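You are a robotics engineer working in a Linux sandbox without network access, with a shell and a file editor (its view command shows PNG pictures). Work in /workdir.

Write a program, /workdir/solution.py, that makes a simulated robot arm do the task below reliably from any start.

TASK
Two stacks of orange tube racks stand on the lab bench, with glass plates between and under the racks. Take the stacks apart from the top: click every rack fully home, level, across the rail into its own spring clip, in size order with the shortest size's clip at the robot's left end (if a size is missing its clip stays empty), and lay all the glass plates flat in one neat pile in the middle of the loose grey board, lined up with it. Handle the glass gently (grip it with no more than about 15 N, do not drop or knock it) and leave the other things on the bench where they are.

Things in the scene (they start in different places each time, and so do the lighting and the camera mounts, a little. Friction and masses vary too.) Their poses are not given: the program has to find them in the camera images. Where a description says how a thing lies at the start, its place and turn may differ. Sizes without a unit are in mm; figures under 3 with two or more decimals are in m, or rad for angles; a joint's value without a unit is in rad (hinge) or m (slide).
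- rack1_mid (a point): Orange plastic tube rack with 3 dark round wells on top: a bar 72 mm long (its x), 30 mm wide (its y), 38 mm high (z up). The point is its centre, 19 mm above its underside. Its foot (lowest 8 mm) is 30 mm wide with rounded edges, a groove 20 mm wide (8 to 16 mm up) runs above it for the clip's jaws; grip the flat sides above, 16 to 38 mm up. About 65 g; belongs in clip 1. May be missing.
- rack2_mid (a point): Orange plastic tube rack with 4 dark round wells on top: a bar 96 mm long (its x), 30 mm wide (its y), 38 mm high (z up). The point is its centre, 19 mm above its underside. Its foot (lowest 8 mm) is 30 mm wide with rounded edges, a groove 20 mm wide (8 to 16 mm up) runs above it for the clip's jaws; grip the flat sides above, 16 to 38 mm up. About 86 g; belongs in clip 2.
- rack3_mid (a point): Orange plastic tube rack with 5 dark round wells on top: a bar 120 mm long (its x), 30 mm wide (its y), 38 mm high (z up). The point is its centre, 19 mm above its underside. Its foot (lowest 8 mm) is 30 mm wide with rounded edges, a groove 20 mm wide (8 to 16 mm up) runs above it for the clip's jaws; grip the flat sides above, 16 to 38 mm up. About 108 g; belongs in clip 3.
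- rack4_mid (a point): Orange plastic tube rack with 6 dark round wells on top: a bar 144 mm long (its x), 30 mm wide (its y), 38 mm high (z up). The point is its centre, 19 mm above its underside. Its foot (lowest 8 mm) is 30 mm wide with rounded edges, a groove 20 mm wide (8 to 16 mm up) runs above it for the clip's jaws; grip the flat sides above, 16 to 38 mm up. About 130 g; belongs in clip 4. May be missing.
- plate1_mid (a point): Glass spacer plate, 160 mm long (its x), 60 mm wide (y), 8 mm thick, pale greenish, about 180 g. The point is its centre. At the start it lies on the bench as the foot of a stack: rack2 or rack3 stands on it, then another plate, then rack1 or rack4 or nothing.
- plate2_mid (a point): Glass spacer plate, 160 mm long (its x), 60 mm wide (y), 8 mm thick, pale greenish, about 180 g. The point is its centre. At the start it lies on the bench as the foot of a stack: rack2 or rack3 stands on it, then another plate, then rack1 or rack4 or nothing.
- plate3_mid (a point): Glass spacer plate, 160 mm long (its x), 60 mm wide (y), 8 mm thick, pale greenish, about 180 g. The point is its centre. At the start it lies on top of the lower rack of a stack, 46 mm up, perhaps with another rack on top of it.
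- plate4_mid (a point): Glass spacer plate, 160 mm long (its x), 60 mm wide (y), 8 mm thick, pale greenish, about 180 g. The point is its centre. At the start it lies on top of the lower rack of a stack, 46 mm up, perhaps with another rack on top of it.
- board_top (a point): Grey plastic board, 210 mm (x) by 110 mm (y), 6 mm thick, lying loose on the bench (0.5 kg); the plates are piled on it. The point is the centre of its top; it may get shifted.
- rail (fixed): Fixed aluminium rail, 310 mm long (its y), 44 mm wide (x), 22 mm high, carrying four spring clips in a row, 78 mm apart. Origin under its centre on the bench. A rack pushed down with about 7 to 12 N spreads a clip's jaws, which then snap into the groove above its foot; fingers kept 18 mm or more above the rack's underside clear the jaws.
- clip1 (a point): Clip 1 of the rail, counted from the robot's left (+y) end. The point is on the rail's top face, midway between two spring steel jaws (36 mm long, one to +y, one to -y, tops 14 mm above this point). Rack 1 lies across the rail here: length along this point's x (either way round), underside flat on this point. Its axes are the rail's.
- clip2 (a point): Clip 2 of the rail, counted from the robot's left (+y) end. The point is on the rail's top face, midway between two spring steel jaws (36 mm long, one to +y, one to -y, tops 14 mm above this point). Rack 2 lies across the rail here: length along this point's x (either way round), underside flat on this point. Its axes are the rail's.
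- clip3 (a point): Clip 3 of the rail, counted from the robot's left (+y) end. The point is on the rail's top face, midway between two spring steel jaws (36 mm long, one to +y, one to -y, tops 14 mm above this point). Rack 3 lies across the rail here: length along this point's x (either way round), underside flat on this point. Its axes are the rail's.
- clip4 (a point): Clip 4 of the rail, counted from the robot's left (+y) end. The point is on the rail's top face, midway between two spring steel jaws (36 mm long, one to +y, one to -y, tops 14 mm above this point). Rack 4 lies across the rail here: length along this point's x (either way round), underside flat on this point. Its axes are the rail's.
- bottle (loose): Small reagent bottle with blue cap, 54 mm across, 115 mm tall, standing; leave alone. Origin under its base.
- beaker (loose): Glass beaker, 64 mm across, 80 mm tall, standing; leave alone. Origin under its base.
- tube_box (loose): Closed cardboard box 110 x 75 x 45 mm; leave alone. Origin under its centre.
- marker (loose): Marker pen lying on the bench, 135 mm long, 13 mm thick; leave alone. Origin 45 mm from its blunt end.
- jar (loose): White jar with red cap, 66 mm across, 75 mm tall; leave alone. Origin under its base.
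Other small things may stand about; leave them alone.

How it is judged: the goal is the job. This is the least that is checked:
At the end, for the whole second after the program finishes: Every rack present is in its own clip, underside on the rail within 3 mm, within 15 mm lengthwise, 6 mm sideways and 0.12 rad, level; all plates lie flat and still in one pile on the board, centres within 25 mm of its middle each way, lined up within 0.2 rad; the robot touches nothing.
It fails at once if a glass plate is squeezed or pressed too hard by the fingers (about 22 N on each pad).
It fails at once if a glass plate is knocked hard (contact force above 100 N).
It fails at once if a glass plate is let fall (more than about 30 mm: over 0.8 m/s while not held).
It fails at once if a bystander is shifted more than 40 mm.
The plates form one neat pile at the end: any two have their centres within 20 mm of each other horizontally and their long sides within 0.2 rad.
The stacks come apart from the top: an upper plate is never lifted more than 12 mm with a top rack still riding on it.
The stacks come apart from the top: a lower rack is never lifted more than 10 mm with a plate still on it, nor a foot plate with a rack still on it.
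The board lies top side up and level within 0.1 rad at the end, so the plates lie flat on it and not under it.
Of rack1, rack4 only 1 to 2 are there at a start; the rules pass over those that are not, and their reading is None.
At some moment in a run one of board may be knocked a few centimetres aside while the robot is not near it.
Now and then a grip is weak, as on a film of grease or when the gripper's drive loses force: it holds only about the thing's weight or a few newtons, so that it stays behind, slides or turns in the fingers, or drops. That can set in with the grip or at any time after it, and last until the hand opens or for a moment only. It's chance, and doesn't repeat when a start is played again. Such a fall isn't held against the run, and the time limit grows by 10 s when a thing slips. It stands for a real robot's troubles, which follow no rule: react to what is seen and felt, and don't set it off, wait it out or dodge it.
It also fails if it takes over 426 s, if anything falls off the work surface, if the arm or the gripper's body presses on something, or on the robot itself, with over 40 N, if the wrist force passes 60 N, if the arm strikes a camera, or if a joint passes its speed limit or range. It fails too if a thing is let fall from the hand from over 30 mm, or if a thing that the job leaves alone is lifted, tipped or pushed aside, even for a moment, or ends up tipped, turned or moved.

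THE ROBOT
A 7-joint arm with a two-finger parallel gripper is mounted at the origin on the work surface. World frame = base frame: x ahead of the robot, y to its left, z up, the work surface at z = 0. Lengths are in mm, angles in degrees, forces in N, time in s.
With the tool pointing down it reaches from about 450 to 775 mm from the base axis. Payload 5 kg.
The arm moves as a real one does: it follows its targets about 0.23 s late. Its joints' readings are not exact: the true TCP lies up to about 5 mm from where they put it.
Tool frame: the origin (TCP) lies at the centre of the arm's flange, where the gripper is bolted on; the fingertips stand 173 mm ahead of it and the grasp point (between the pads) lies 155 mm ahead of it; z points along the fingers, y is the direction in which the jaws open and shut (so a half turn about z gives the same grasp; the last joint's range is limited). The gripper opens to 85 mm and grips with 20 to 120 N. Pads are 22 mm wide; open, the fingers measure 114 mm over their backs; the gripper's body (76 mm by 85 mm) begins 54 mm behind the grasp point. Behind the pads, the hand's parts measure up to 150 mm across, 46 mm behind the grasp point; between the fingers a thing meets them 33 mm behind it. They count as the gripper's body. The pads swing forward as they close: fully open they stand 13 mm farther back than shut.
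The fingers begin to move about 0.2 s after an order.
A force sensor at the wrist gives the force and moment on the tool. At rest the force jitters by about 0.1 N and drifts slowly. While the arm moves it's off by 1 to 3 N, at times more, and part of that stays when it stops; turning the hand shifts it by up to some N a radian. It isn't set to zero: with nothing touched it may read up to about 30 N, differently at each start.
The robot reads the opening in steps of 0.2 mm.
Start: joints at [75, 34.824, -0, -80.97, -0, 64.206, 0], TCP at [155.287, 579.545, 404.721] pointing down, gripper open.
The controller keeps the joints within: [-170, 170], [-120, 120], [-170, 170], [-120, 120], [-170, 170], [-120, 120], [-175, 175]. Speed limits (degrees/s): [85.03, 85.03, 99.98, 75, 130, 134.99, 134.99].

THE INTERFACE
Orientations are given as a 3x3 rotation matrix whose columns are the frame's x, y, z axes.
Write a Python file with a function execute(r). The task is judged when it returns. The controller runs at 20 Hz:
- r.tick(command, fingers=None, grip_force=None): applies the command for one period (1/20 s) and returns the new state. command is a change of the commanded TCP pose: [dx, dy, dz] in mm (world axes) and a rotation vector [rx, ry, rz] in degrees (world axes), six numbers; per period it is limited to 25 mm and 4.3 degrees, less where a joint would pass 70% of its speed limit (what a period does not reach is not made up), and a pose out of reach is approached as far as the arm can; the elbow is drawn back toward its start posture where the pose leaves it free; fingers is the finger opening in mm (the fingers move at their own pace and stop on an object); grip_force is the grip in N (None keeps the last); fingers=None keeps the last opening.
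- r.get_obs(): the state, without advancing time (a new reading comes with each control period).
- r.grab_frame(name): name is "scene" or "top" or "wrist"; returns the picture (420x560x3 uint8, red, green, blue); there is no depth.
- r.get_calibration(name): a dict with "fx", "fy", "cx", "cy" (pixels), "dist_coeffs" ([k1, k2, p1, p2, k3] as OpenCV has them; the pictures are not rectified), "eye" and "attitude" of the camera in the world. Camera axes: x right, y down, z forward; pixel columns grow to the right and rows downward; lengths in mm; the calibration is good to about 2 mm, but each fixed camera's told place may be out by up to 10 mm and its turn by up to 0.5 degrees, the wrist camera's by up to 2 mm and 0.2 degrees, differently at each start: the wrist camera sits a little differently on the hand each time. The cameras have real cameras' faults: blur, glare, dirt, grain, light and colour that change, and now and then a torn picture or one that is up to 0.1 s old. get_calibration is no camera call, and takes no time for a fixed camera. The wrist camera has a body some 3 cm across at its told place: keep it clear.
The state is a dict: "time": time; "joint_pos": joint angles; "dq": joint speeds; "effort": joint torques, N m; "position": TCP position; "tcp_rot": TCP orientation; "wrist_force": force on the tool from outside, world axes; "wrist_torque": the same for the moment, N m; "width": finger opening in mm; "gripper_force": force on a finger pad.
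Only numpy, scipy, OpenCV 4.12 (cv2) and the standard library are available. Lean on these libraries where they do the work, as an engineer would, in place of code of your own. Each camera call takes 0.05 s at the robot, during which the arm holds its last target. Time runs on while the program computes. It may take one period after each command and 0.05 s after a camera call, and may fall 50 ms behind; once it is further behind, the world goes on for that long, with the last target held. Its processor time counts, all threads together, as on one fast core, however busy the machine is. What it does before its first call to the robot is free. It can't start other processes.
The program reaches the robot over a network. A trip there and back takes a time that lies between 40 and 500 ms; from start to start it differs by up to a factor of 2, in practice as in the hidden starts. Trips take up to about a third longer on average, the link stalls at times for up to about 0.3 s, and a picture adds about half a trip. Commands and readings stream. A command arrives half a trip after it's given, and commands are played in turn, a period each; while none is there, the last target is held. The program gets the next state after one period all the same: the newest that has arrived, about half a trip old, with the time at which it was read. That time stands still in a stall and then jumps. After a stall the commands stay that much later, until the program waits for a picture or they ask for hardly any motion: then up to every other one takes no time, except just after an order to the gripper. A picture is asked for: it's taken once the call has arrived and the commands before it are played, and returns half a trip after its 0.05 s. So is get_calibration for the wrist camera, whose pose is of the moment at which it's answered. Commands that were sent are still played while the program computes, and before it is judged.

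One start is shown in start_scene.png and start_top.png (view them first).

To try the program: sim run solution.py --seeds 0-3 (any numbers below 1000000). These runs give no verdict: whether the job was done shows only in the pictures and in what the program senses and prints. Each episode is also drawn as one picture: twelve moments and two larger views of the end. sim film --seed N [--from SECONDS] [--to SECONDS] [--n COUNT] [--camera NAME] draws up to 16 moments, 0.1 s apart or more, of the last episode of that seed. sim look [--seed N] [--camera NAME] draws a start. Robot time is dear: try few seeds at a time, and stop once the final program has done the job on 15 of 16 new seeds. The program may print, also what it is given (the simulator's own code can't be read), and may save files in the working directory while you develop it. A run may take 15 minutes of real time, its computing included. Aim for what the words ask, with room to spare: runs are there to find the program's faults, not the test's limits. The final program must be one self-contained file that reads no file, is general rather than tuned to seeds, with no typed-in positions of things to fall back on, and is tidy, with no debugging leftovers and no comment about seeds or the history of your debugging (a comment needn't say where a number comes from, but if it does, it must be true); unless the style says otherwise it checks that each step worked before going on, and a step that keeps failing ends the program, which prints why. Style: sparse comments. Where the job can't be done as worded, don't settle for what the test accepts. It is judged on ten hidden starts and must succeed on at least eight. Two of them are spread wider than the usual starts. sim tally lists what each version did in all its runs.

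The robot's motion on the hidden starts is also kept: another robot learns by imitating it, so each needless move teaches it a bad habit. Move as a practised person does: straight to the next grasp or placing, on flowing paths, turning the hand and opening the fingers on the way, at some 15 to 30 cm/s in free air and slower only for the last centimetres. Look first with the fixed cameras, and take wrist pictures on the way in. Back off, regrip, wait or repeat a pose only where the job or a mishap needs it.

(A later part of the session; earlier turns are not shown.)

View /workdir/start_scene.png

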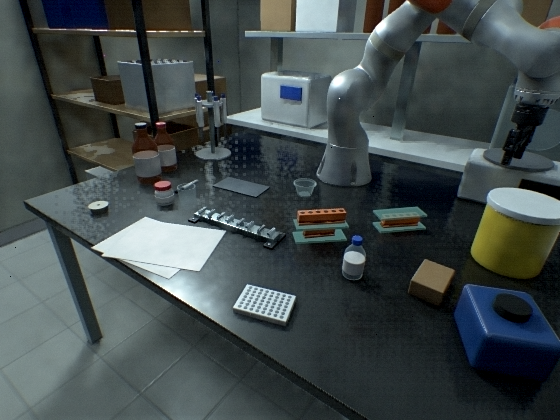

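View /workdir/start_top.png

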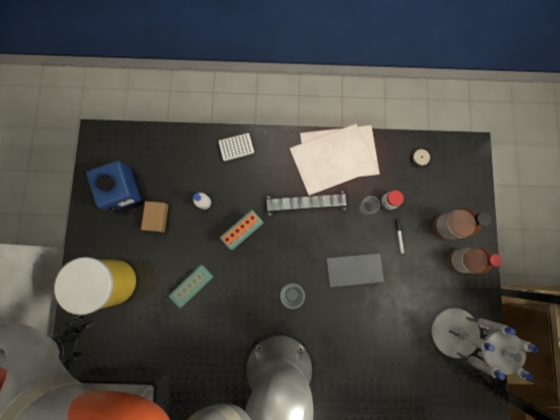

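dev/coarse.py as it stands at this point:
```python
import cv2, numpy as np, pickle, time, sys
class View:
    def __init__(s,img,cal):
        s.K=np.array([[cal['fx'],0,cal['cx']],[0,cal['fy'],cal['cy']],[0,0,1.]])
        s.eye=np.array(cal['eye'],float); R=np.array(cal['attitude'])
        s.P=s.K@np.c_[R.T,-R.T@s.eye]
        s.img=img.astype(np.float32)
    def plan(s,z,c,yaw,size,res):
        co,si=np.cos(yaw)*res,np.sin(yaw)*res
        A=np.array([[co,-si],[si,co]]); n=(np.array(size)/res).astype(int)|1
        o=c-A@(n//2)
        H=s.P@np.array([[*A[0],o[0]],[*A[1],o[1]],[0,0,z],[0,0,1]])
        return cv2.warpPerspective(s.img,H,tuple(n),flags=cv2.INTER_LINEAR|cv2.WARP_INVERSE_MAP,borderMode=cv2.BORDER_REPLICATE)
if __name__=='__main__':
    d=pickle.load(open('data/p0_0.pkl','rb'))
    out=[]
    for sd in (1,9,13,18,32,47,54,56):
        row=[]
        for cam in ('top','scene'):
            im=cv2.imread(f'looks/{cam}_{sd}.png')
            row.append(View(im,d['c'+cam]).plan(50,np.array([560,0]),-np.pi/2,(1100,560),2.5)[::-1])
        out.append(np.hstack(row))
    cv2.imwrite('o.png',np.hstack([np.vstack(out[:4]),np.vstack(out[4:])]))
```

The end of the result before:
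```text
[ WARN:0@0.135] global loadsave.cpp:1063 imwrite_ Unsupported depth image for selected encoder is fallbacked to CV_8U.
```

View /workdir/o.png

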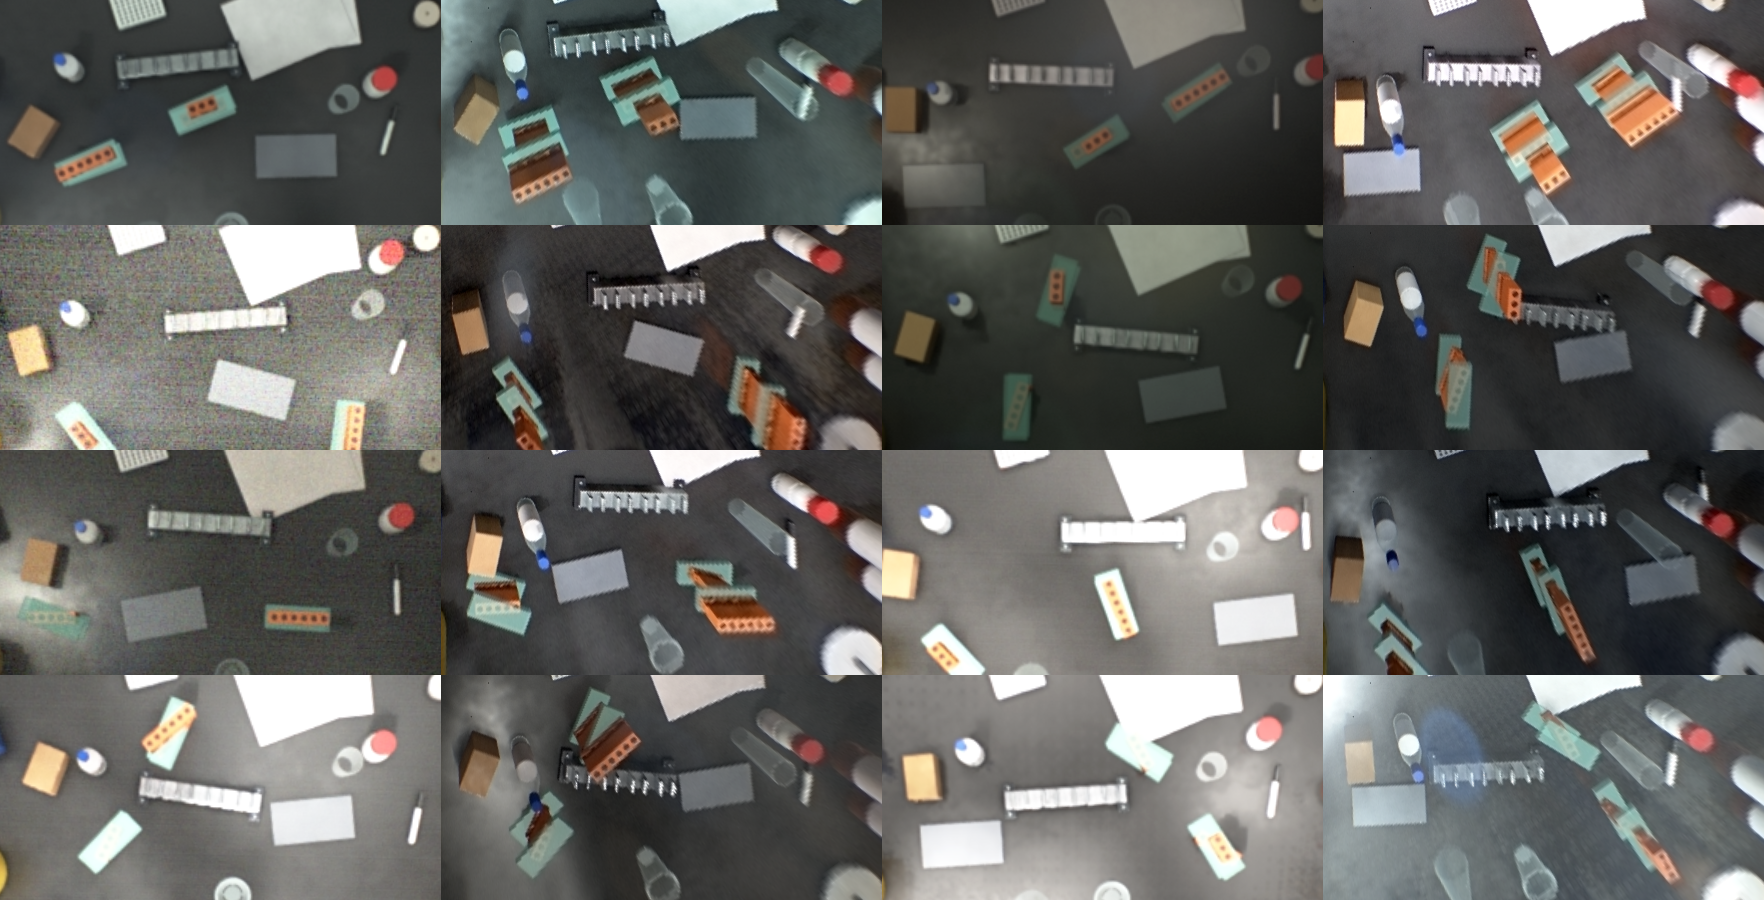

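```bash
cd /workdir; cat > dev/coarse2.py <<'E'
import cv2, numpy as np, pickle, time, sys
sys.path.insert(0,'dev')
from coarse import View
cv2.setNumThreads(1)
def rot2(a): return np.array([[np.cos(a),-np.sin(a)],[np.sin(a),np.cos(a)]])
def shifted(a,dx,dy): return np.roll(a,(-dy,-dx),(0,1))
def rim_contrast(F,L,W,res,band):
    l,w,b=L/res,W/res,band/res
    out=[]
    along=cv2.blur(F,(int(l*.9)|1,int(b)|1)); across=cv2.blur(F,(int(b)|1,int(w*.8)|1))
    h=(int(b)|1)/2+.3
    for s in (1,-1):
        out.append(shifted(along,0,s*round(w/2-h))-shifted(along,0,s*round(w/2+h)))
        out.append(shifted(across,s*round(l/2-h),0)-shifted(across,s*round(l/2+h),0))
    return np.array(out)
def search(F,c,res,yaws,score,n=1,apart=120):
    h,w=F.shape[:2]; m=np.array([w//2,h//2],float); found=[]
    for a in yaws:
        R=rot2(a); size=(np.abs(R)@[w,h]).astype(int)|1
        M=np.c_[R,m-R@(size//2)]
        G=cv2.warpAffine(F,M,tuple(size),flags=cv2.INTER_LINEAR|cv2.WARP_INVERSE_MAP,borderMode=cv2.BORDER_REPLICATE)
        S=score(G)
        for k in range(n):
            _,v,_,p=cv2.minMaxLoc(S); found.append((v,c+(M@[*p,1]-m)*res,a)); cv2.circle(S,p,int(apart/res),-1e9,-1)
    found.sort(key=lambda f:-f[0]); out=[]
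    for f in found:
        if all(np.linalg.norm(f[1]-o[1])>apart for o in out): out.append(f)
    return out[:n]
def colours(P):
    P=cv2.GaussianBlur(P,(0,0),.8)
    small=cv2.resize(P,None,fx=.25,fy=.25,interpolation=cv2.INTER_AREA).reshape(-1,3)
    tint=np.median((small+10)/(small+10).mean(1,keepdims=True),0)
    Q=np.log(P+15)-np.log(tint).astype(np.float32)
    r,g,b=cv2.split(Q)
    green=np.minimum(g-r,2*(g-b)+.12); orange=np.minimum(r-g,3*(g-b)+.15)
    return (r+g+b)/3,green,orange
if __name__=='__main__':
    d=pickle.load(open('data/p0_0.pkl','rb')); outs=[]
    for sd in range(1,61):
        im=cv2.imread(f'looks/top_{sd}.png')[...,::-1]
        v=View(im,d['ctop']); c=np.array([560.,0]); res=4
        t=time.time()
        P=v.plan(45,c,0,(660,1160),res); lum,gr,orr=colours(P)
        g=np.clip((gr-.02)/.1,0,1); o=np.clip((orr-.08)/.2,0,1)
        def ss(G):
            e=rim_contrast(G[...,0].copy(),164,64,res,12).mean(0)
            gg=cv2.blur(G[...,1].copy(),(41,17))
            l=np.clip(rim_contrast(G[...,2].copy(),164,64,res,12),0,.3).mean(0)
            return (e+l)*np.minimum(gg,.2)*5
        st=search(np.dstack([np.maximum(g,o),g,lum]),c,res,np.radians(np.arange(-90,90,10)),ss,3)
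        P2=v.plan(15,c,0,(660,1160),res); lum,gr,orr=colours(P2)
        col=np.maximum(np.clip((gr-.02)/.1,0,1),np.clip((orr-.08)/.2,0,1))
        def bs(G):
            e=np.sqrt(np.clip(np.abs(rim_contrast(G,208,109,res,8)),0,.4))
            rough=cv2.blur(np.abs(G-cv2.blur(G,(9,9))),(43,17))
            return e.mean(0)+e.min(0)-3*rough
        bd=search(lum,c,res,np.radians(np.arange(0,180,6)),bs,2)
        def rs(G):
            e=np.sqrt(np.clip(rim_contrast(G,312,44,res,12),0,.8))
            return np.minimum(e[0],e[2])+.25*(e[1]+e[3])
        rl=search(lum,c,res,np.radians(np.arange(60,121,3)),rs,2)
        print(sd,'%.2f'%(time.time()-t),*[np.round([f[0] for f in x],2) for x in (st,bd,rl)],np.round(np.degrees([bd[0][2],rl[0][2]])),rl[0][1].round(),[int(np.linalg.norm(f[1])) for f in st[:2]+bd[:1]])
        I=np.ascontiguousarray(im[...,::-1])
        for fs,L,W,z,cl in((st[:2],160,60,45,(0,0,255)),(bd[:1],210,110,15,(0,255,0)),(rl[:1],310,44,15,(255,0,255))):
            for f in fs:
                q=f[1]+np.array([[1,1],[1,-1],[-1,-1],[-1,1]])*[L/2,W/2]@rot2(f[2]).T
                u=np.c_[q,[z]*4,[1]*4]@v.P.T; cv2.polylines(I,[np.round(u[:,:2]/u[:,2:]).astype(np.int32)],True,cl)
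        outs.append(I[140:310,130:440])
    cv2.imwrite('o.png',np.vstack([np.hstack(outs[i:i+6]) for i in range(0,60,6)]))
E
python dev/coarse2.py
```

View /workdir/o.png

```text
1 0.13 [0.81 0.67 0.27] [1.2  0.89] [1.07 0.8 ] [90. 96.] [693. 115.] [559, 531, 492]
2 0.09 [0.81 0.64 0.5 ] [0.96 0.9 ] [1.24 0.82] [78. 81.] [583.  69.] [418, 677, 587]
3 0.09 [0.91 0.88 0.43] [1.22 0.82] [1.06 0.72] [90. 90.] [672. -28.] [553, 494, 513]
4 0.09 [0.87 0.83 0.5 ] [1.23 0.92] [1.27 0.86] [90. 81.] [ 580. -104.] [455, 562, 519]
5 0.09 [0.7  0.66 0.22] [1.24 0.96] [1.13 0.73] [78. 87.] [581.  87.] [568, 524, 429]
6 0.09 [0.82 0.74 0.4 ] [1.22 0.82] [1.17 0.77] [102.  84.] [681.  -1.] [407, 647, 447]
7 0.09 [0.79 0.78 0.42] [1.24 0.87] [1.18 0.79] [78. 84.] [619. -10.] [460, 543, 434]
8 0.09 [0.74 0.72 0.49] [1.26 0.84] [1.25 0.84] [78. 90.] [664. -12.] [471, 425, 690]
9 0.09 [0.71 0.5  0.37] [1.19 0.79] [1.1 0.6] [72. 93.] [613. -13.] [449, 459, 436]
10 0.09 [0.79 0.76 0.26] [1.13 0.9 ] [1.01 0.77] [84. 81.] [ 688. -113.] [520, 457, 501]
11 0.09 [0.99 0.84 0.28] [1.1  0.79] [0.79 0.62] [90. 81.] [ 679. -116.] [532, 470, 570]
12 0.09 [0.84 0.74 0.44] [0.91 0.71] [1.24 0.85] [18. 84.] [514. -52.] [600, 517, 931]
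13 0.09 [0.67 0.56 0.25] [1.02 0.82] [1.12 0.75] [102.  87.] [670.  30.] [457, 594, 454]
14 0.09 [0.73 0.69 0.25] [1.11 0.87] [0.89 0.62] [72. 93.] [665. -95.] [532, 444, 624]
15 0.09 [0.87 0.67 0.36] [1.13 0.9 ] [1.09 0.69] [102.  81.] [663. -16.] [428, 716, 480]
16 0.09 [0.81 0.78 0.26] [0.93 0.81] [0.94 0.75] [96. 87.] [663. -17.] [526, 489, 463]
17 0.09 [0.85 0.71 0.39] [1.05 0.89] [0.94 0.7 ] [90. 87.] [ 665. -130.] [430, 489, 474]
18 0.09 [0.61 0.52 0.27] [1.14 0.84] [1.05 0.66] [96. 84.] [546.  54.] [514, 693, 535]
19 0.09 [0.88 0.65 0.38] [0.84 0.78] [1.01 0.66] [90. 81.] [682.   5.] [570, 545, 590]
20 0.09 [0.77 0.72 0.46] [1.22 0.97] [1.09 0.74] [84. 87.] [670. -42.] [476, 470, 568]
21 0.09 [0.92 0.89 0.33] [1.22 1.01] [1.08 0.72] [96. 84.] [671.  61.] [493, 519, 584]
22 0.09 [0.72 0.7  0.34] [1.09 0.85] [0.99 0.75] [72. 90.] [668. -72.] [641, 533, 479]
23 0.09 [0.85 0.69 0.28] [1.25 0.9 ] [0.91 0.75] [84. 81.] [707. -72.] [463, 576, 414]
24 0.09 [0.79 0.73 0.42] [1.26 0.97] [1.31 0.78] [84. 87.] [570.  36.] [537, 451, 425]
25 0.09 [0.91 0.91 0.39] [1.15 0.8 ] [1.1  0.75] [102.  90.] [672.  96.] [479, 523, 602]
26 0.09 [0.82 0.77 0.4 ] [1.19 0.9 ] [1.18 0.78] [84. 90.] [624.  20.] [519, 488, 449]
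27 0.09 [0.87 0.86 0.33] [1.25 0.88] [1.08 0.76] [78. 84.] [660. -79.] [547, 539, 515]
28 0.09 [0.84 0.75 0.32] [1.24 0.98] [1.2  0.75] [102.  81.] [563.  93.] [416, 621, 541]
29 0.09 [0.82 0.72 0.46] [1.26 0.92] [1.27 0.82] [96. 87.] [658.  31.] [542, 530, 652]
30 0.09 [0.64 0.62 0.42] [1.26 0.89] [1.23 0.72] [96. 93.] [630. 120.] [595, 578, 525]
31 0.09 [0.89 0.79 0.38] [1.13 0.96] [1.07 0.72] [102.  87.] [576.   3.] [644, 396, 534]
32 0.09 [0.92 0.53 0.28] [0.85 0.84] [0.96 0.69] [90. 87.] [663. 131.] [487, 645, 554]
33 0.09 [0.75 0.7  0.29] [1.11 0.86] [1.14 0.72] [72. 84.] [606.  19.] [509, 452, 529]
34 0.09 [0.69 0.67 0.49] [1.25 0.89] [1.29 0.76] [96. 90.] [620. -24.] [549, 433, 485]
35 0.09 [0.73 0.7  0.37] [1.22 0.8 ] [1.02 0.75] [78. 93.] [646. -40.] [483, 456, 489]
36 0.09 [0.81 0.77 0.3 ] [1.22 0.96] [0.89 0.69] [84. 87.] [700. -11.] [538, 536, 453]
37 0.09 [0.81 0.65 0.38] [1.19 0.83] [1.06 0.69] [96. 93.] [586.  45.] [570, 549, 451]
38 0.09 [0.91 0.71 0.4 ] [1.22 0.94] [1.19 0.73] [72. 90.] [ 628. -112.] [462, 564, 520]
39 0.09 [0.85 0.42 0.33] [1.18 0.83] [0.96 0.65] [96. 87.] [622. 105.] [417, 567, 540]
40 0.09 [0.85 0.69 0.29] [1.19 0.81] [1.12 0.77] [78. 84.] [630. -96.] [520, 531, 426]
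41 0.09 [0.72 0.63 0.32] [0.98 0.82] [0.84 0.69] [102.  93.] [680.  -6.] [488, 575, 609]
42 0.09 [0.81 0.64 0.26] [1.14 0.85] [1.11 0.79] [102.  90.] [704. 108.] [611, 577, 513]
43 0.09 [0.7  0.68 0.27] [1.24 0.84] [1.09 0.78] [102.  90.] [668.  36.] [551, 567, 496]
44 0.09 [0.86 0.71 0.27] [1.   0.85] [1.19 0.75] [90. 96.] [646.  98.] [464, 624, 569]
45 0.09 [0.72 0.62 0.38] [1.16 0.94] [1.15 0.85] [102.  93.] [571. -48.] [640, 412, 441]
46 0.09 [0.79 0.65 0.25] [1.24 0.91] [1.19 0.76] [90. 90.] [584.  16.] [513, 477, 450]
47 0.09 [0.77 0.62 0.28] [1.15 0.78] [1.06 0.8 ] [102.  84.] [563. -85.] [685, 449, 467]
48 0.09 [0.87 0.69 0.23] [1.19 0.83] [1.09 0.73] [72. 90.] [688. 120.] [424, 594, 441]
49 0.09 [0.86 0.71 0.34] [1.26 0.88] [1.27 0.8 ] [96. 90.] [568.  64.] [490, 521, 424]
50 0.09 [0.78 0.7  0.46] [1.26 0.96] [1.21 0.91] [84. 96.] [569. 146.] [439, 431, 540]
51 0.09 [0.77 0.72 0.46] [1.09 0.95] [1.26 0.81] [96. 84.] [ 577. -110.] [465, 615, 445]
52 0.08 [0.77 0.68 0.39] [1.   0.91] [1.23 0.86] [90. 84.] [559. -44.] [654, 426, 636]
53 0.08 [0.9  0.76 0.42] [1.23 0.85] [1.09 0.69] [84. 96.] [630. -57.] [441, 583, 449]
54 0.09 [0.41 0.41 0.29] [1.21 0.87] [0.96 0.58] [96. 90.] [644. -52.] [468, 501, 578]
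55 0.09 [0.86 0.81 0.34] [1.18 1.13] [1.11 0.72] [90. 84.] [689.  -1.] [536, 501, 605]
56 0.09 [0.63 0.61 0.19] [1.07 0.76] [1.11 0.67] [96. 93.] [539.  95.] [496, 656, 550]
57 0.09 [0.7  0.67 0.36] [1.24 0.94] [1.18 0.75] [90. 87.] [596. -10.] [581, 438, 456]
58 0.09 [0.81 0.8  0.26] [1.18 0.89] [1.01 0.73] [78. 84.] [672.  -8.] [521, 485, 621]
59 0.09 [0.84 0.66 0.28] [1.03 0.81] [0.72 0.65] [96. 84.] [654. -58.] [466, 532, 478]
60 0.09 [0.88 0.76 0.41] [1.07 0.86] [1.13 0.74] [72. 93.] [634. -44.] [481, 572, 501]
```

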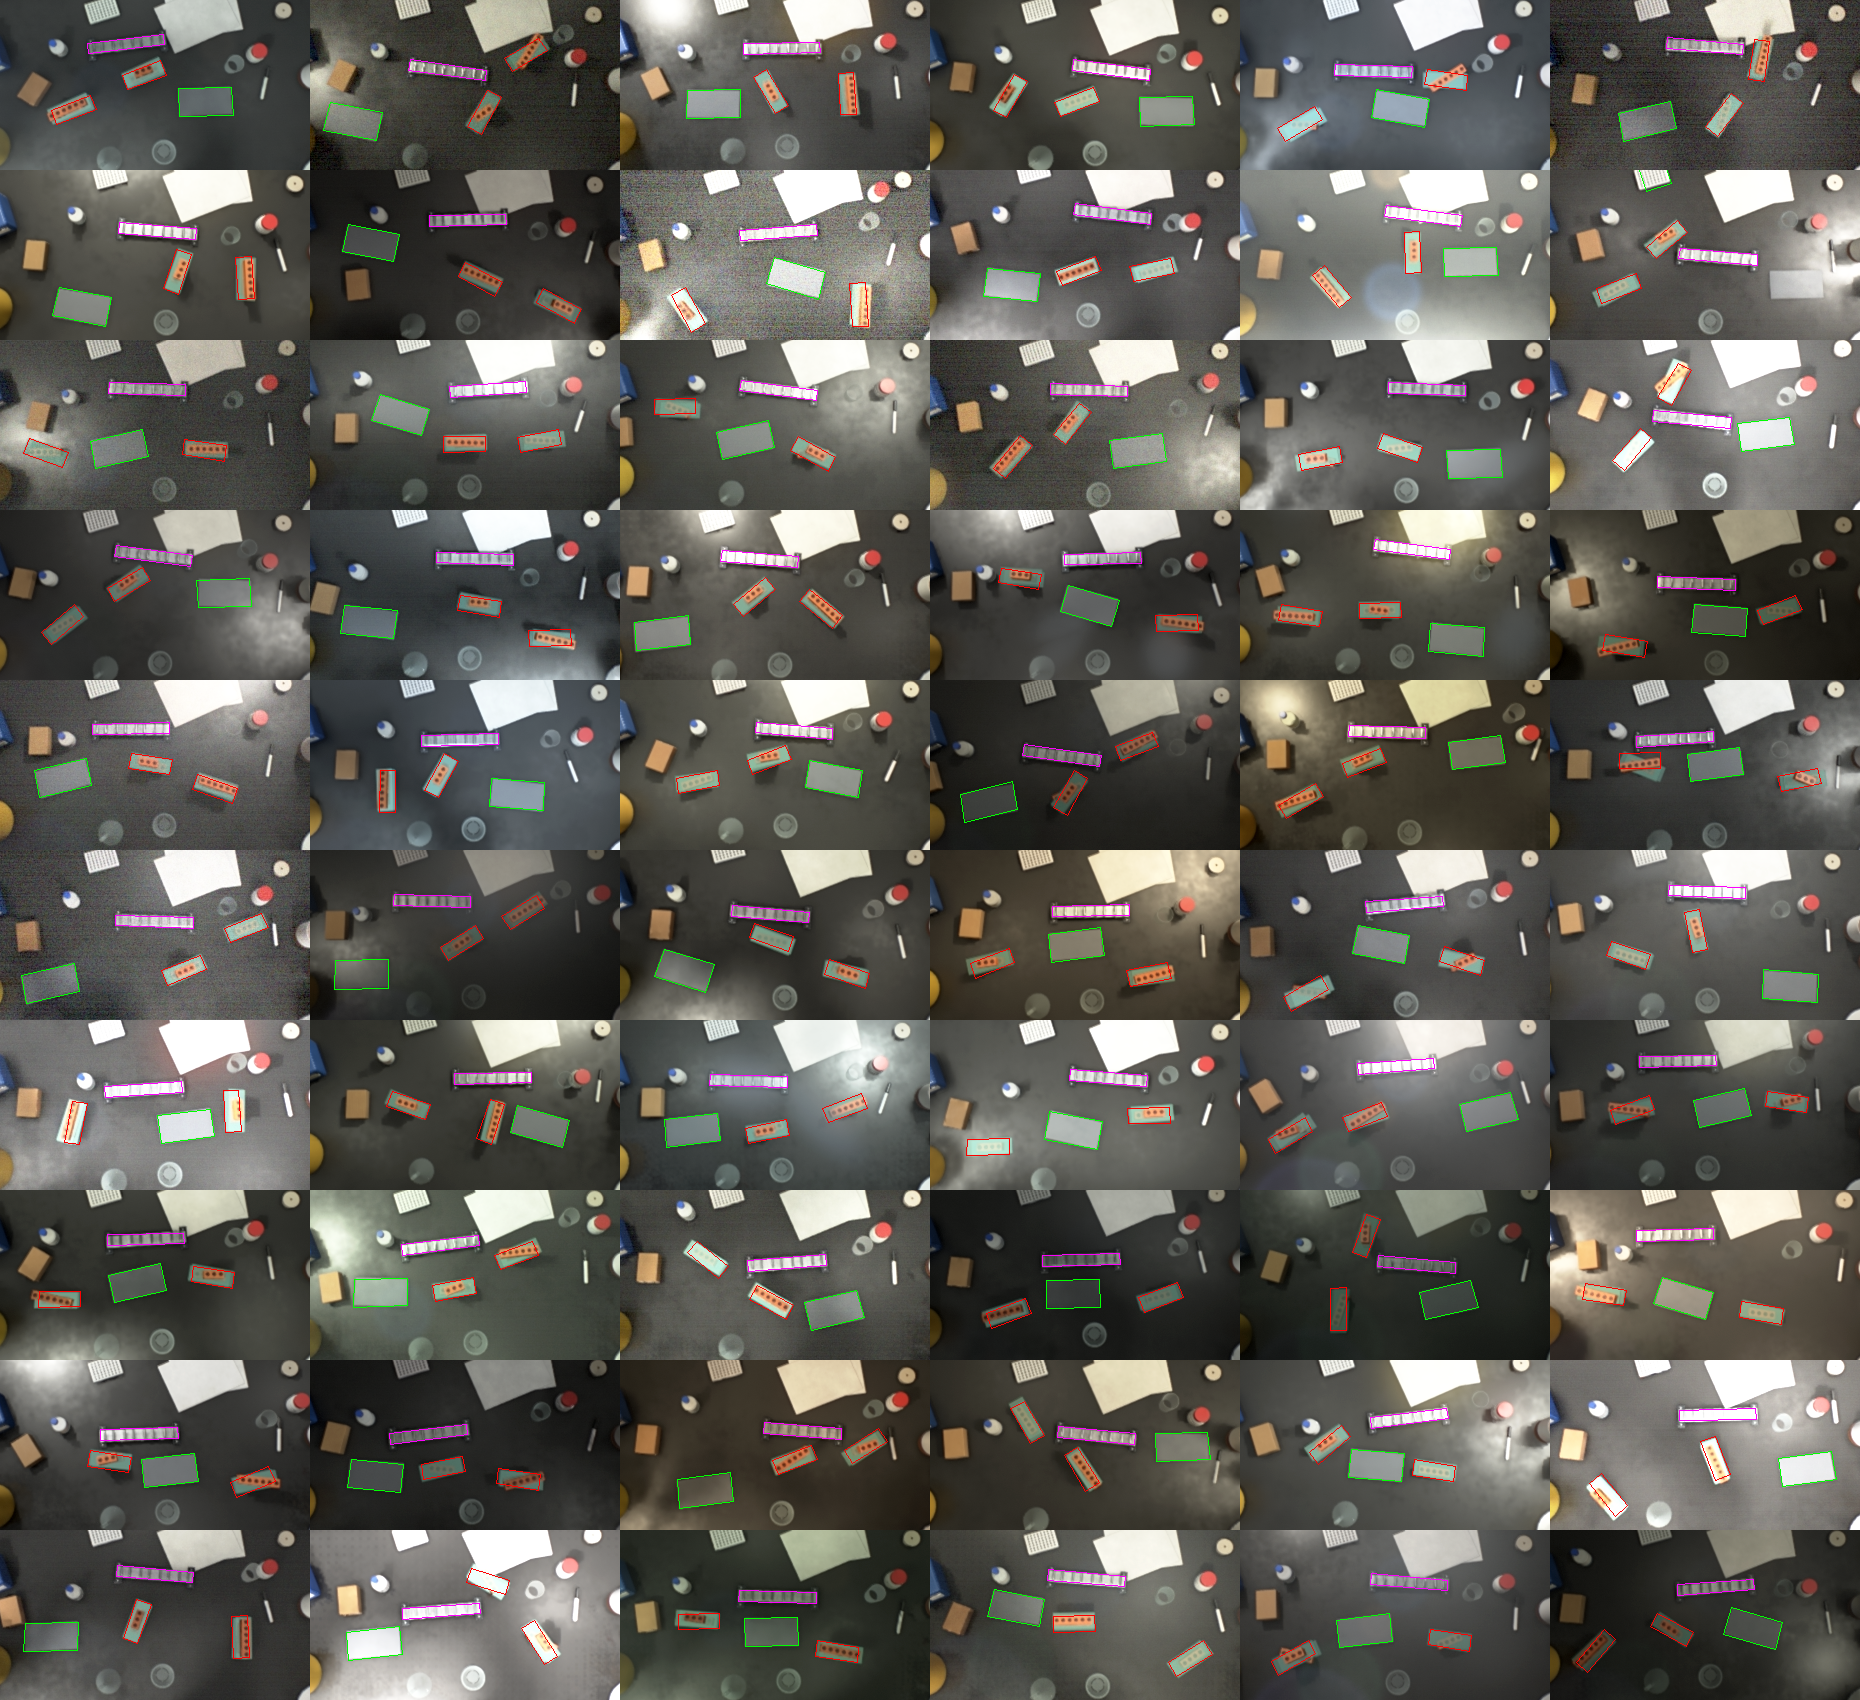

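```bash
cd /workdir; cat > dev/lib0.py <<'E'
import cv2, numpy as np, pickle, time, os
from scipy.spatial.transform import Rotation as Rot
np.set_printoptions(precision=2,suppress=True,linewidth=160)
E
sed -n '2,12p' dev/coarse.py >> dev/lib0.py; sed -n '/^def rot2/,/^if __name/p' dev/coarse2.py | sed '$d' >> dev/lib0.py; cat >> dev/lib0.py <<'E'
def survey(r):
    cal=r.get_calibration('top'); im=r.grab_frame('top'); v=View(im,cal); c=np.array([560.,0]); res=4
    lum,gr,orr=colours(v.plan(45,c,0,(660,1160),res))
    g=np.clip((gr-.02)/.1,0,1); o=np.clip((orr-.08)/.2,0,1)
    def ss(G):
        e=rim_contrast(G[...,0].copy(),164,64,res,12).mean(0)
        gg=cv2.blur(G[...,1].copy(),(41,17))
        l=np.clip(rim_contrast(G[...,2].copy(),164,64,res,12),0,.3).mean(0)
        return (e+l)*np.minimum(gg,.2)*5
    st=search(np.dstack([np.maximum(g,o),g,lum]),c,res,np.radians(np.arange(-90,90,10)),ss,2)
    lum,gr,orr=colours(v.plan(15,c,0,(660,1160),res))
    def bs(G):
        e=np.sqrt(np.clip(np.abs(rim_contrast(G,208,109,res,8)),0,.4))
        rough=cv2.blur(np.abs(G-cv2.blur(G,(9,9))),(43,17))
        return e.mean(0)+e.min(0)-3*rough
    bd=search(lum,c,res,np.radians(np.arange(0,180,6)),bs,1)
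    def rs(G):
        e=np.sqrt(np.clip(rim_contrast(G,312,44,res,12),0,.8))
        return np.minimum(e[0],e[2])+.25*(e[1]+e[3])
    rl=search(lum,c,res,np.radians(np.arange(60,121,3)),rs,1)
    return st,bd[0],rl[0]
class A:
    def __init__(s,r):
        s.r=r; s.o=r.get_obs(); R=s.o['tcp_rot']; s.q=np.r_[s.o['position'],np.arctan2(R[1,0],R[0,0])]; s.log=[]
    def step(s,q,**k):
        d=q-s.q; s.q=np.array(q,float); s.o=s.r.tick([*d[:3],0,0,np.degrees(d[3])],**k); s.log.append((s.q.copy(),s.o)); return s.o
    def wait(s,n,**k):
        for i in range(n): s.step(s.q,**k)
    def go(s,q,v=250,**k):
        q=np.array(q,float); q0=s.q.copy(); T=max(np.linalg.norm((q-q0)[:3])/v*1.57,abs(q[3]-q0[3])/.9*1.57,.4); n=int(T*20)+1
        r0,r1=np.hypot(*q0[:2]),np.hypot(*q[:2])
        for i in range(1,n+1):
            u=.5-.5*np.cos(np.pi*i/n); p=q0+(q-q0)*u; p[:2]*=(r0+(r1-r0)*u)/np.hypot(*p[:2]); s.step(p,**k)
E
cat dev/lib0.py > dev/p1.py; cat >> dev/p1.py <<'E'
def execute(r):
    a=A(r); st,bd,rl=survey(r); print(st,bd,rl); D=[]
    def shot(tag):
        a.wait(8); im=r.grab_frame('wrist'); c=r.get_calibration('wrist'); o=r.get_obs(); D.append((tag,im,c,o,a.q.copy()))
        R=o['tcp_rot']; print(tag,o['time'],o['position']-a.q[:3],R.T@(c['eye']-o['position']),Rot.from_matrix(R.T@c['attitude']).as_rotvec(degrees=True),o['wrist_force'],o['joint_pos'])
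    a.go([*a.q[:2],440,a.q[3]],fingers=74)
    for s in sorted(st,key=lambda s:-s[1][1]):
        for z in (380,320): a.go([*s[1],z,s[2]]); shot('stack')
    for z in (330,270): a.go([*rl[1],z,rl[2]-np.pi/2]); shot('rail')
    a.go([*rl[1],330,a.q[3]])
    for z in (340,270): a.go([*bd[1],z,bd[2]-np.pi]); shot('board')
    a.go([*bd[1],178,a.q[3]]); a.wait(20); f0=a.o['wrist_force']; shot('low')
    for i in range(200):
        o=a.step(a.q-[0,0,.1,0]); f=o['wrist_force']-f0
        if i%10==0 or f[2]>1: print('%.2f'%o['time'],'%.2f %.2f'%(a.q[2],o['position'][2]),f,o['width'],round(o['gripper_force'],1))
        if f[2]>8: break
    for i in range(16):
        o=a.step(a.q); print('%.2f'%o['time'],'%.2f %.2f'%(a.q[2],o['position'][2]),o['wrist_force']-f0,o['width'],round(o['gripper_force'],1))
    a.go(a.q+[0,0,30,0])
    pickle.dump((D,a.log),open('data/p1.pkl','wb'))
E
sim run dev/p1.py --seeds 4; python -c "
import pickle,cv2,numpy as np
D,l=pickle.load(open('data/p1.pkl','rb'))
t=[d[1][...,::-1] for d in D]
cv2.imwrite('o.png',np.vstack([np.hstack(t[i:i+3]) for i in (0,3,6)]))
for q,o in l[8:75]: print('%.2f'%o['time'],q[:3].round(1),o['position'].round(1),o['wrist_force'].round(1))
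"
```

View /workdir/o.png

```text
seed 4: stopped at 0.85 s: the program stopped with an error, or used up its computing time (0.85 s)
  peaks (forces smoothed over 0.04 s; joint_speed as a share of its limit): {'wrist_N': 0.03, 'joint_speed': 0.0}
  printed:
    Traceback (most recent call last):
      File "/workdir/dev/p1.py", line 81, in execute
        a=A(r); st,bd,rl=survey(r); print(st,bd,rl); D=[]
                         ~~~~~~^^^
      File "/workdir/dev/p1.py", line 49, in survey
        lum,gr,orr=colours(v.plan(45,c,0,(660,1160),res))
                   ~~~~~~~^^^^^^^^^^^^^^^^^^^^^^^^^^^^^^^
      File "/workdir/dev/p1.py", line 40, in colours
        P=cv2.GaussianBlur(P,(0,0),.8)
    cv2.error: OpenCV(4.12.0) /io/opencv/modules/imgproc/src/smooth.dispatch.cpp:618: error: (-215:Assertion failed) !_src.empty() in function 'GaussianBlur'
1 run
Traceback (most recent call last):
  File "<string>", line 3, in <module>
    D,l=pickle.load(open('data/p1.pkl','rb'))
                    ~~~~^^^^^^^^^^^^^^^^^^^^
FileNotFoundError: [Errno 2] No such file or directory: 'data/p1.pkl'
```

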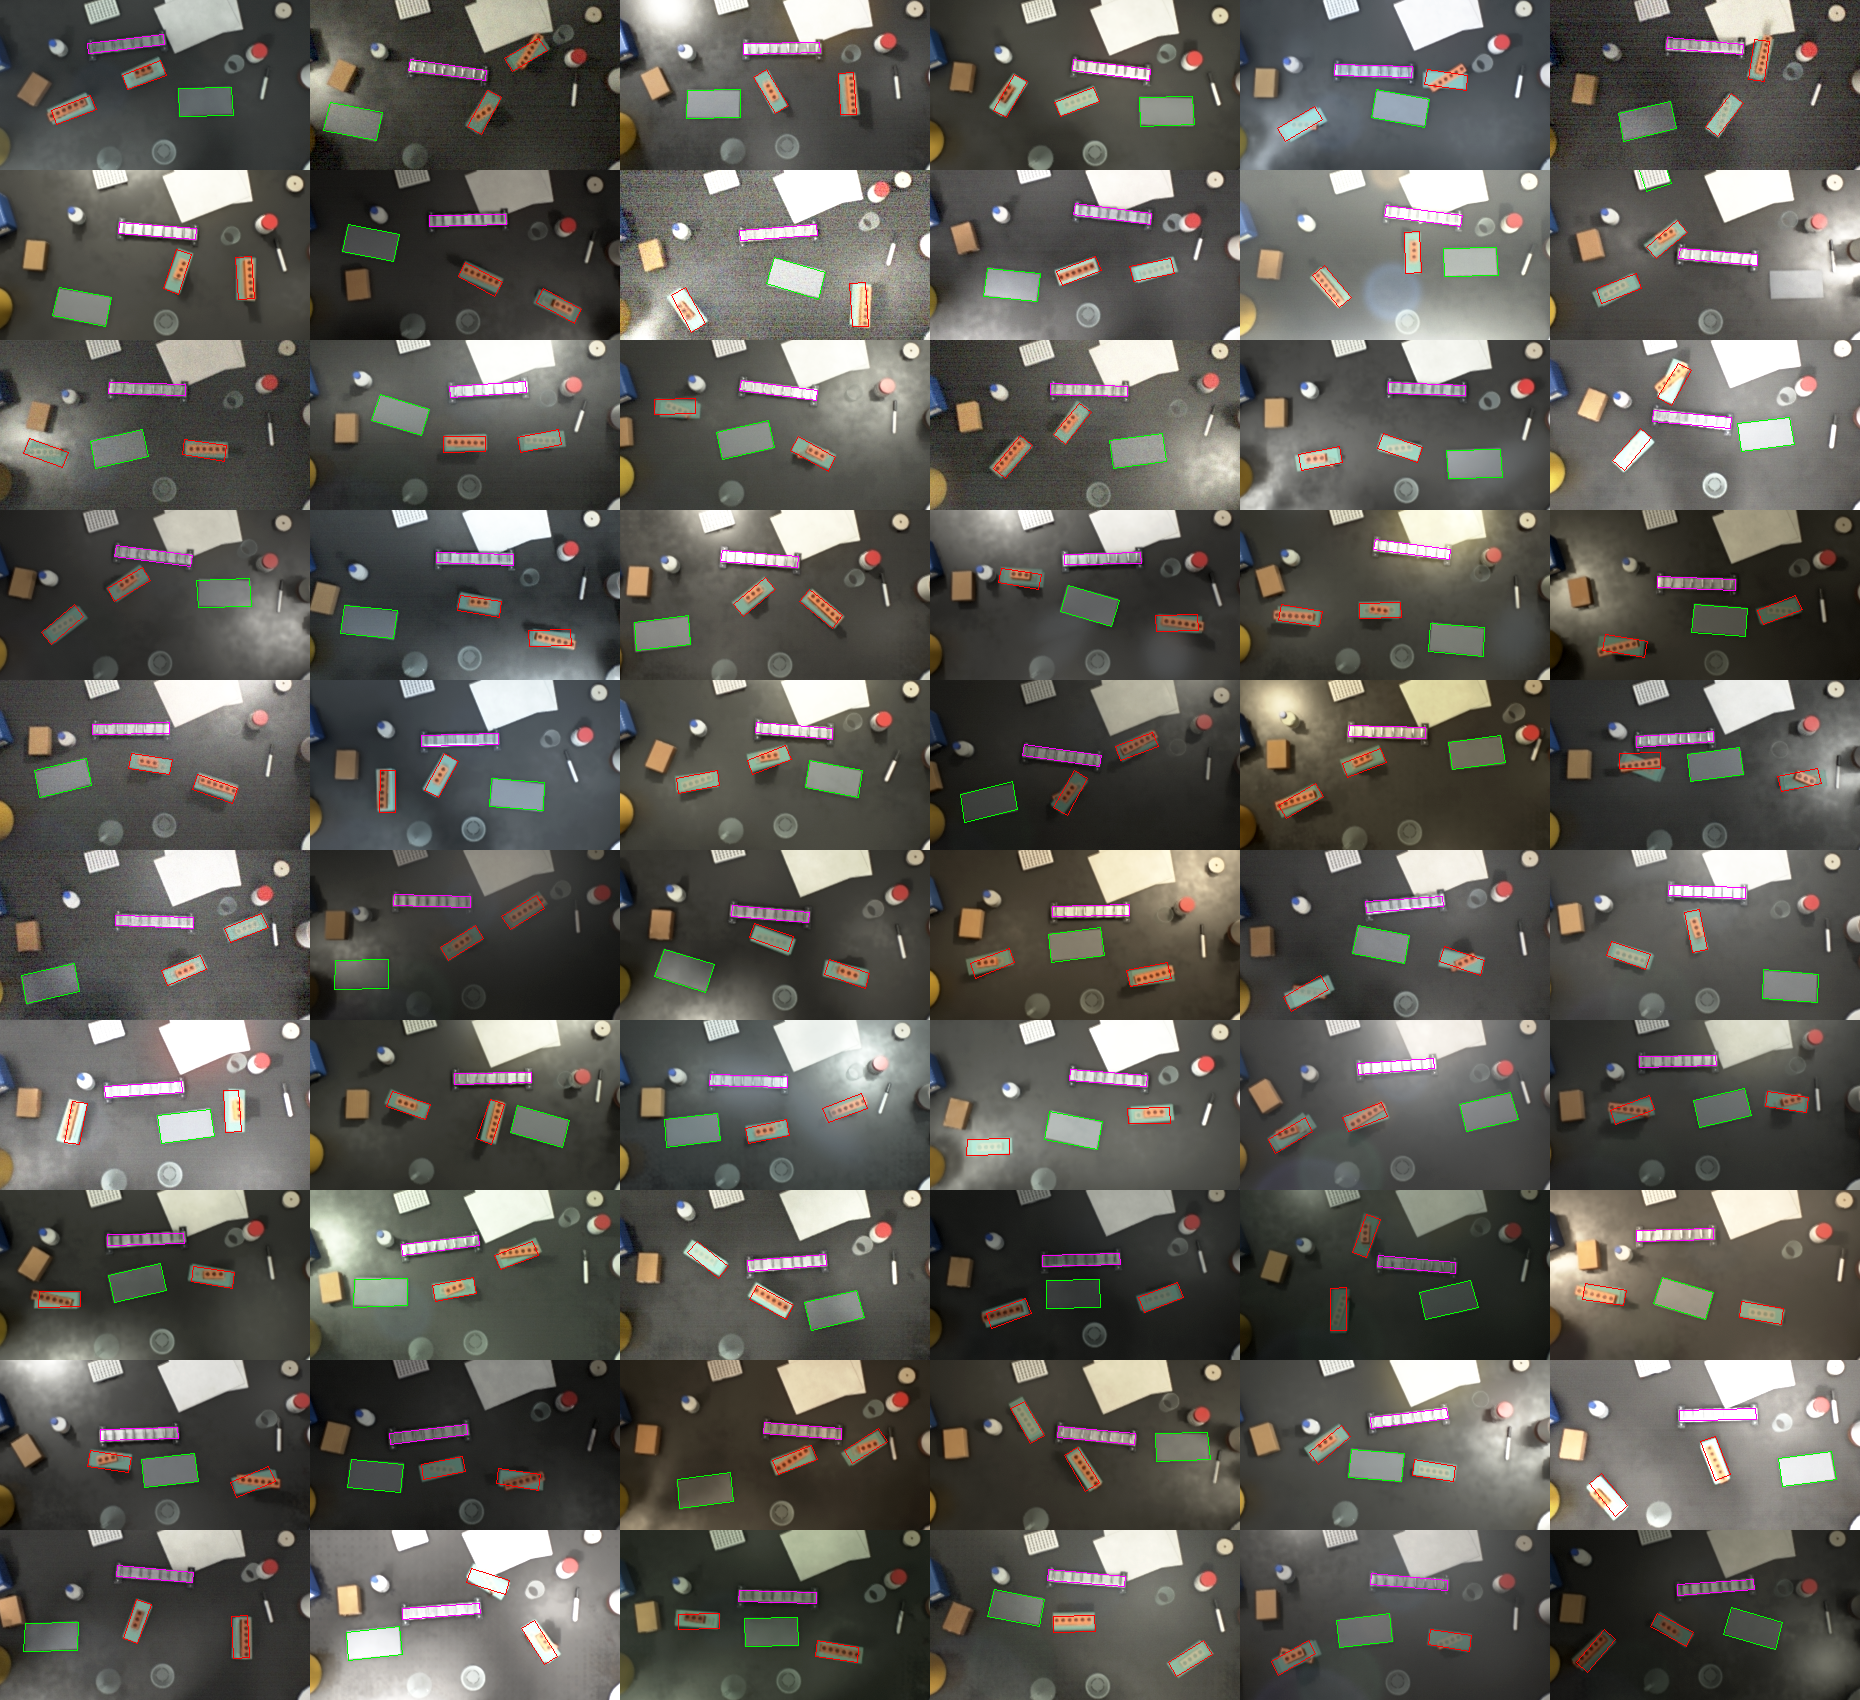

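```bash
cd /workdir; for f in dev/p1.py dev/lib0.py; do sed -i '/^        H=s.P@/a\        return cv2.warpPerspective(s.img,H,tuple(n),flags=cv2.INTER_LINEAR|cv2.WARP_INVERSE_MAP,borderMode=cv2.BORDER_REPLICATE)' $f; done
sim run dev/p1.py --seeds 4; python -c "
import pickle,cv2,numpy as np
D,l=pickle.load(open('data/p1.pkl','rb'))
t=[d[1][...,::-1] for d in D]
cv2.imwrite('o.png',np.vstack([np.hstack(t[i:i+3]) for i in (0,3,6)]))
for q,o in l[8:75]: print('%.2f'%o['time'],q[:3].round(1),o['position'].round(1),o['wrist_force'].round(1))
"
```

```text
seed 4: stopped at 36.13 s: the force at the wrist passed 60 N (36.13 s, 0.12 s of it while the program computed)
  peaks (forces smoothed over 0.04 s; joint_speed as a share of its limit): {'wrist_N': 60.03, 'joint_speed': 0.4}
  printed:
    [(0.8418375253677368, array([459.18,  31.41]), np.float64(-1.2217304763960306)), (0.7895225286483765, array([478.94, 291.6 ]), np.float64(-0.5235987755982988))] (1.2553502321243286, array([ 424., -320.]), np.float64(1.5707963267948966)) (1.218158483505249, array([589.75, -99.66]), np.float64(1.4660765716752369))
    stack 6.2833 [ 0.01 -0.    0.  ] [69.04  2.41 30.05] [-12.42 -12.39  89.38] [-6.14  1.01 -1.81] [ 41.21  32.39 -13.91 -90.11   8.68  58.56  54.84]
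    stack 8.675 [ 0.01 -0.    0.01] [69.04  2.41 30.06] [-12.42 -12.38  89.38] [-5.88  1.15 -1.89] [ 38.15  36.84  -9.58 -92.49   7.35  51.29  55.84]
    stack 12.3 [ 0.   -0.01 -0.01] [69.04  2.41 30.04] [-12.42 -12.39  89.38] [-5.24  1.06 -1.91] [  16.33   20.95  -15.07 -107.9     6.77   52.01   68.03]
    stack 14.575 [ 0. -0. -0.] [69.04  2.41 30.05] [-12.42 -12.39  89.38] [-5.18  1.04 -1.96] [  13.51   26.67  -11.82 -110.41    7.65   43.67   67.38]
    rail 18.3583 [-0.   -0.01 -0.  ] [69.04  2.4  30.05] [-12.42 -12.38  89.38] [-6.12  0.92 -1.99] [-11.64  39.8    3.08 -84.78  -2.39  55.48  -1.92]
    rail 20.6667 [0.01 0.01 0.  ] [69.04  2.42 30.05] [-12.42 -12.39  89.38] [-6.31  0.91 -1.74] [-10.98  44.81   2.08 -86.14  -1.94  49.09  -2.23]
    board 25.5833 [ 0.01  0.01 -0.01] [69.05  2.42 30.04] [-12.42 -12.38  89.38] [-4.99  0.94 -1.83] [-28.31  32.1  -11.73 -97.35   7.95  51.36  46.73]
    board 27.8833 [ 0.   -0.   -0.01] [69.04  2.41 30.04] [-12.42 -12.39  89.38] [-4.88  0.82 -1.55] [-31.25  38.48  -7.8  -99.06   7.12  42.94  47.41]
    low 31.3167 [ 0.01 -0.   -0.  ] [69.04  2.42 30.05] [-12.42 -12.38  89.38] [-5.09  0.68 -2.18] [-34.67  48.32  -3.18 -98.74   4.36  33.05  49.55]
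    31.38 177.90 178.01 [-0.29 -0.12 -0.27] 73.935 0.0
    31.86 176.90 178.00 [-0.24 -0.21 -0.21] 73.935 0.0
    32.39 175.90 177.43 [-0.25 -0.16 -0.31] 73.935 0.0
    32.91 174.90 176.42 [-0.45 -0.09 -0.09] 73.935 0.0
    33.39 173.90 175.55 [-0.23 -0.22 -0.16] 73.935 0.0
    33.84 172.90 174.66 [ 0.02 -0.07 -0.11] 73.935 0.0
    34.42 171.90 173.60 [-0.04 -0.22 -0.  ] 73.935 0.0
    34.90 170.90 172.77 [-0.19 -0.17 -0.07] 73.935 0.0
    35.21 170.30 172.16 [-0.35  0.03  1.96] 73.935 1.0
    35.26 170.20 172.12 [-1.01  0.87  5.21] 73.935 2.6
    35.31 170.10 172.06 [-1.78  1.1   8.16] 73.935 4.1
    35.35 170.10 172.02 [-2.44  1.62 10.58] 73.935 5.4
    35.40 170.10 171.99 [-3.12  2.21 13.62] 73.935 6.9
    35.45 170.10 171.94 [-3.91  2.73 16.76] 73.935 8.4
    35.50 170.10 171.89 [-4.48  3.35 19.78] 73.935 9.9
    35.57 170.10 171.84 [-5.43  3.97 23.7 ] 73.935 11.9
    35.62 170.10 171.79 [-6.07  4.47 26.72] 74.09 13.4
    35.67 170.10 171.76 [-6.8   4.94 29.39] 74.09 14.9
    35.69 170.10 171.73 [-7.28  5.09 31.21] 74.09 15.6
    35.70 170.10 171.73 [-7.38  5.26 31.77] 74.09 15.9
    35.75 170.10 171.69 [-8.23  5.96 35.33] 74.09 17.7
    35.80 170.10 171.66 [-7.23  5.51 36.72] 74.09 18.5
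seed 4 drawn, picture: /workdir/pics/film_3_4.png
1 run
Traceback (most recent call last):
  File "<string>", line 3, in <module>
    D,l=pickle.load(open('data/p1.pkl','rb'))
                    ~~~~^^^^^^^^^^^^^^^^^^^^
FileNotFoundError: [Errno 2] No such file or directory: 'data/p1.pkl'
```

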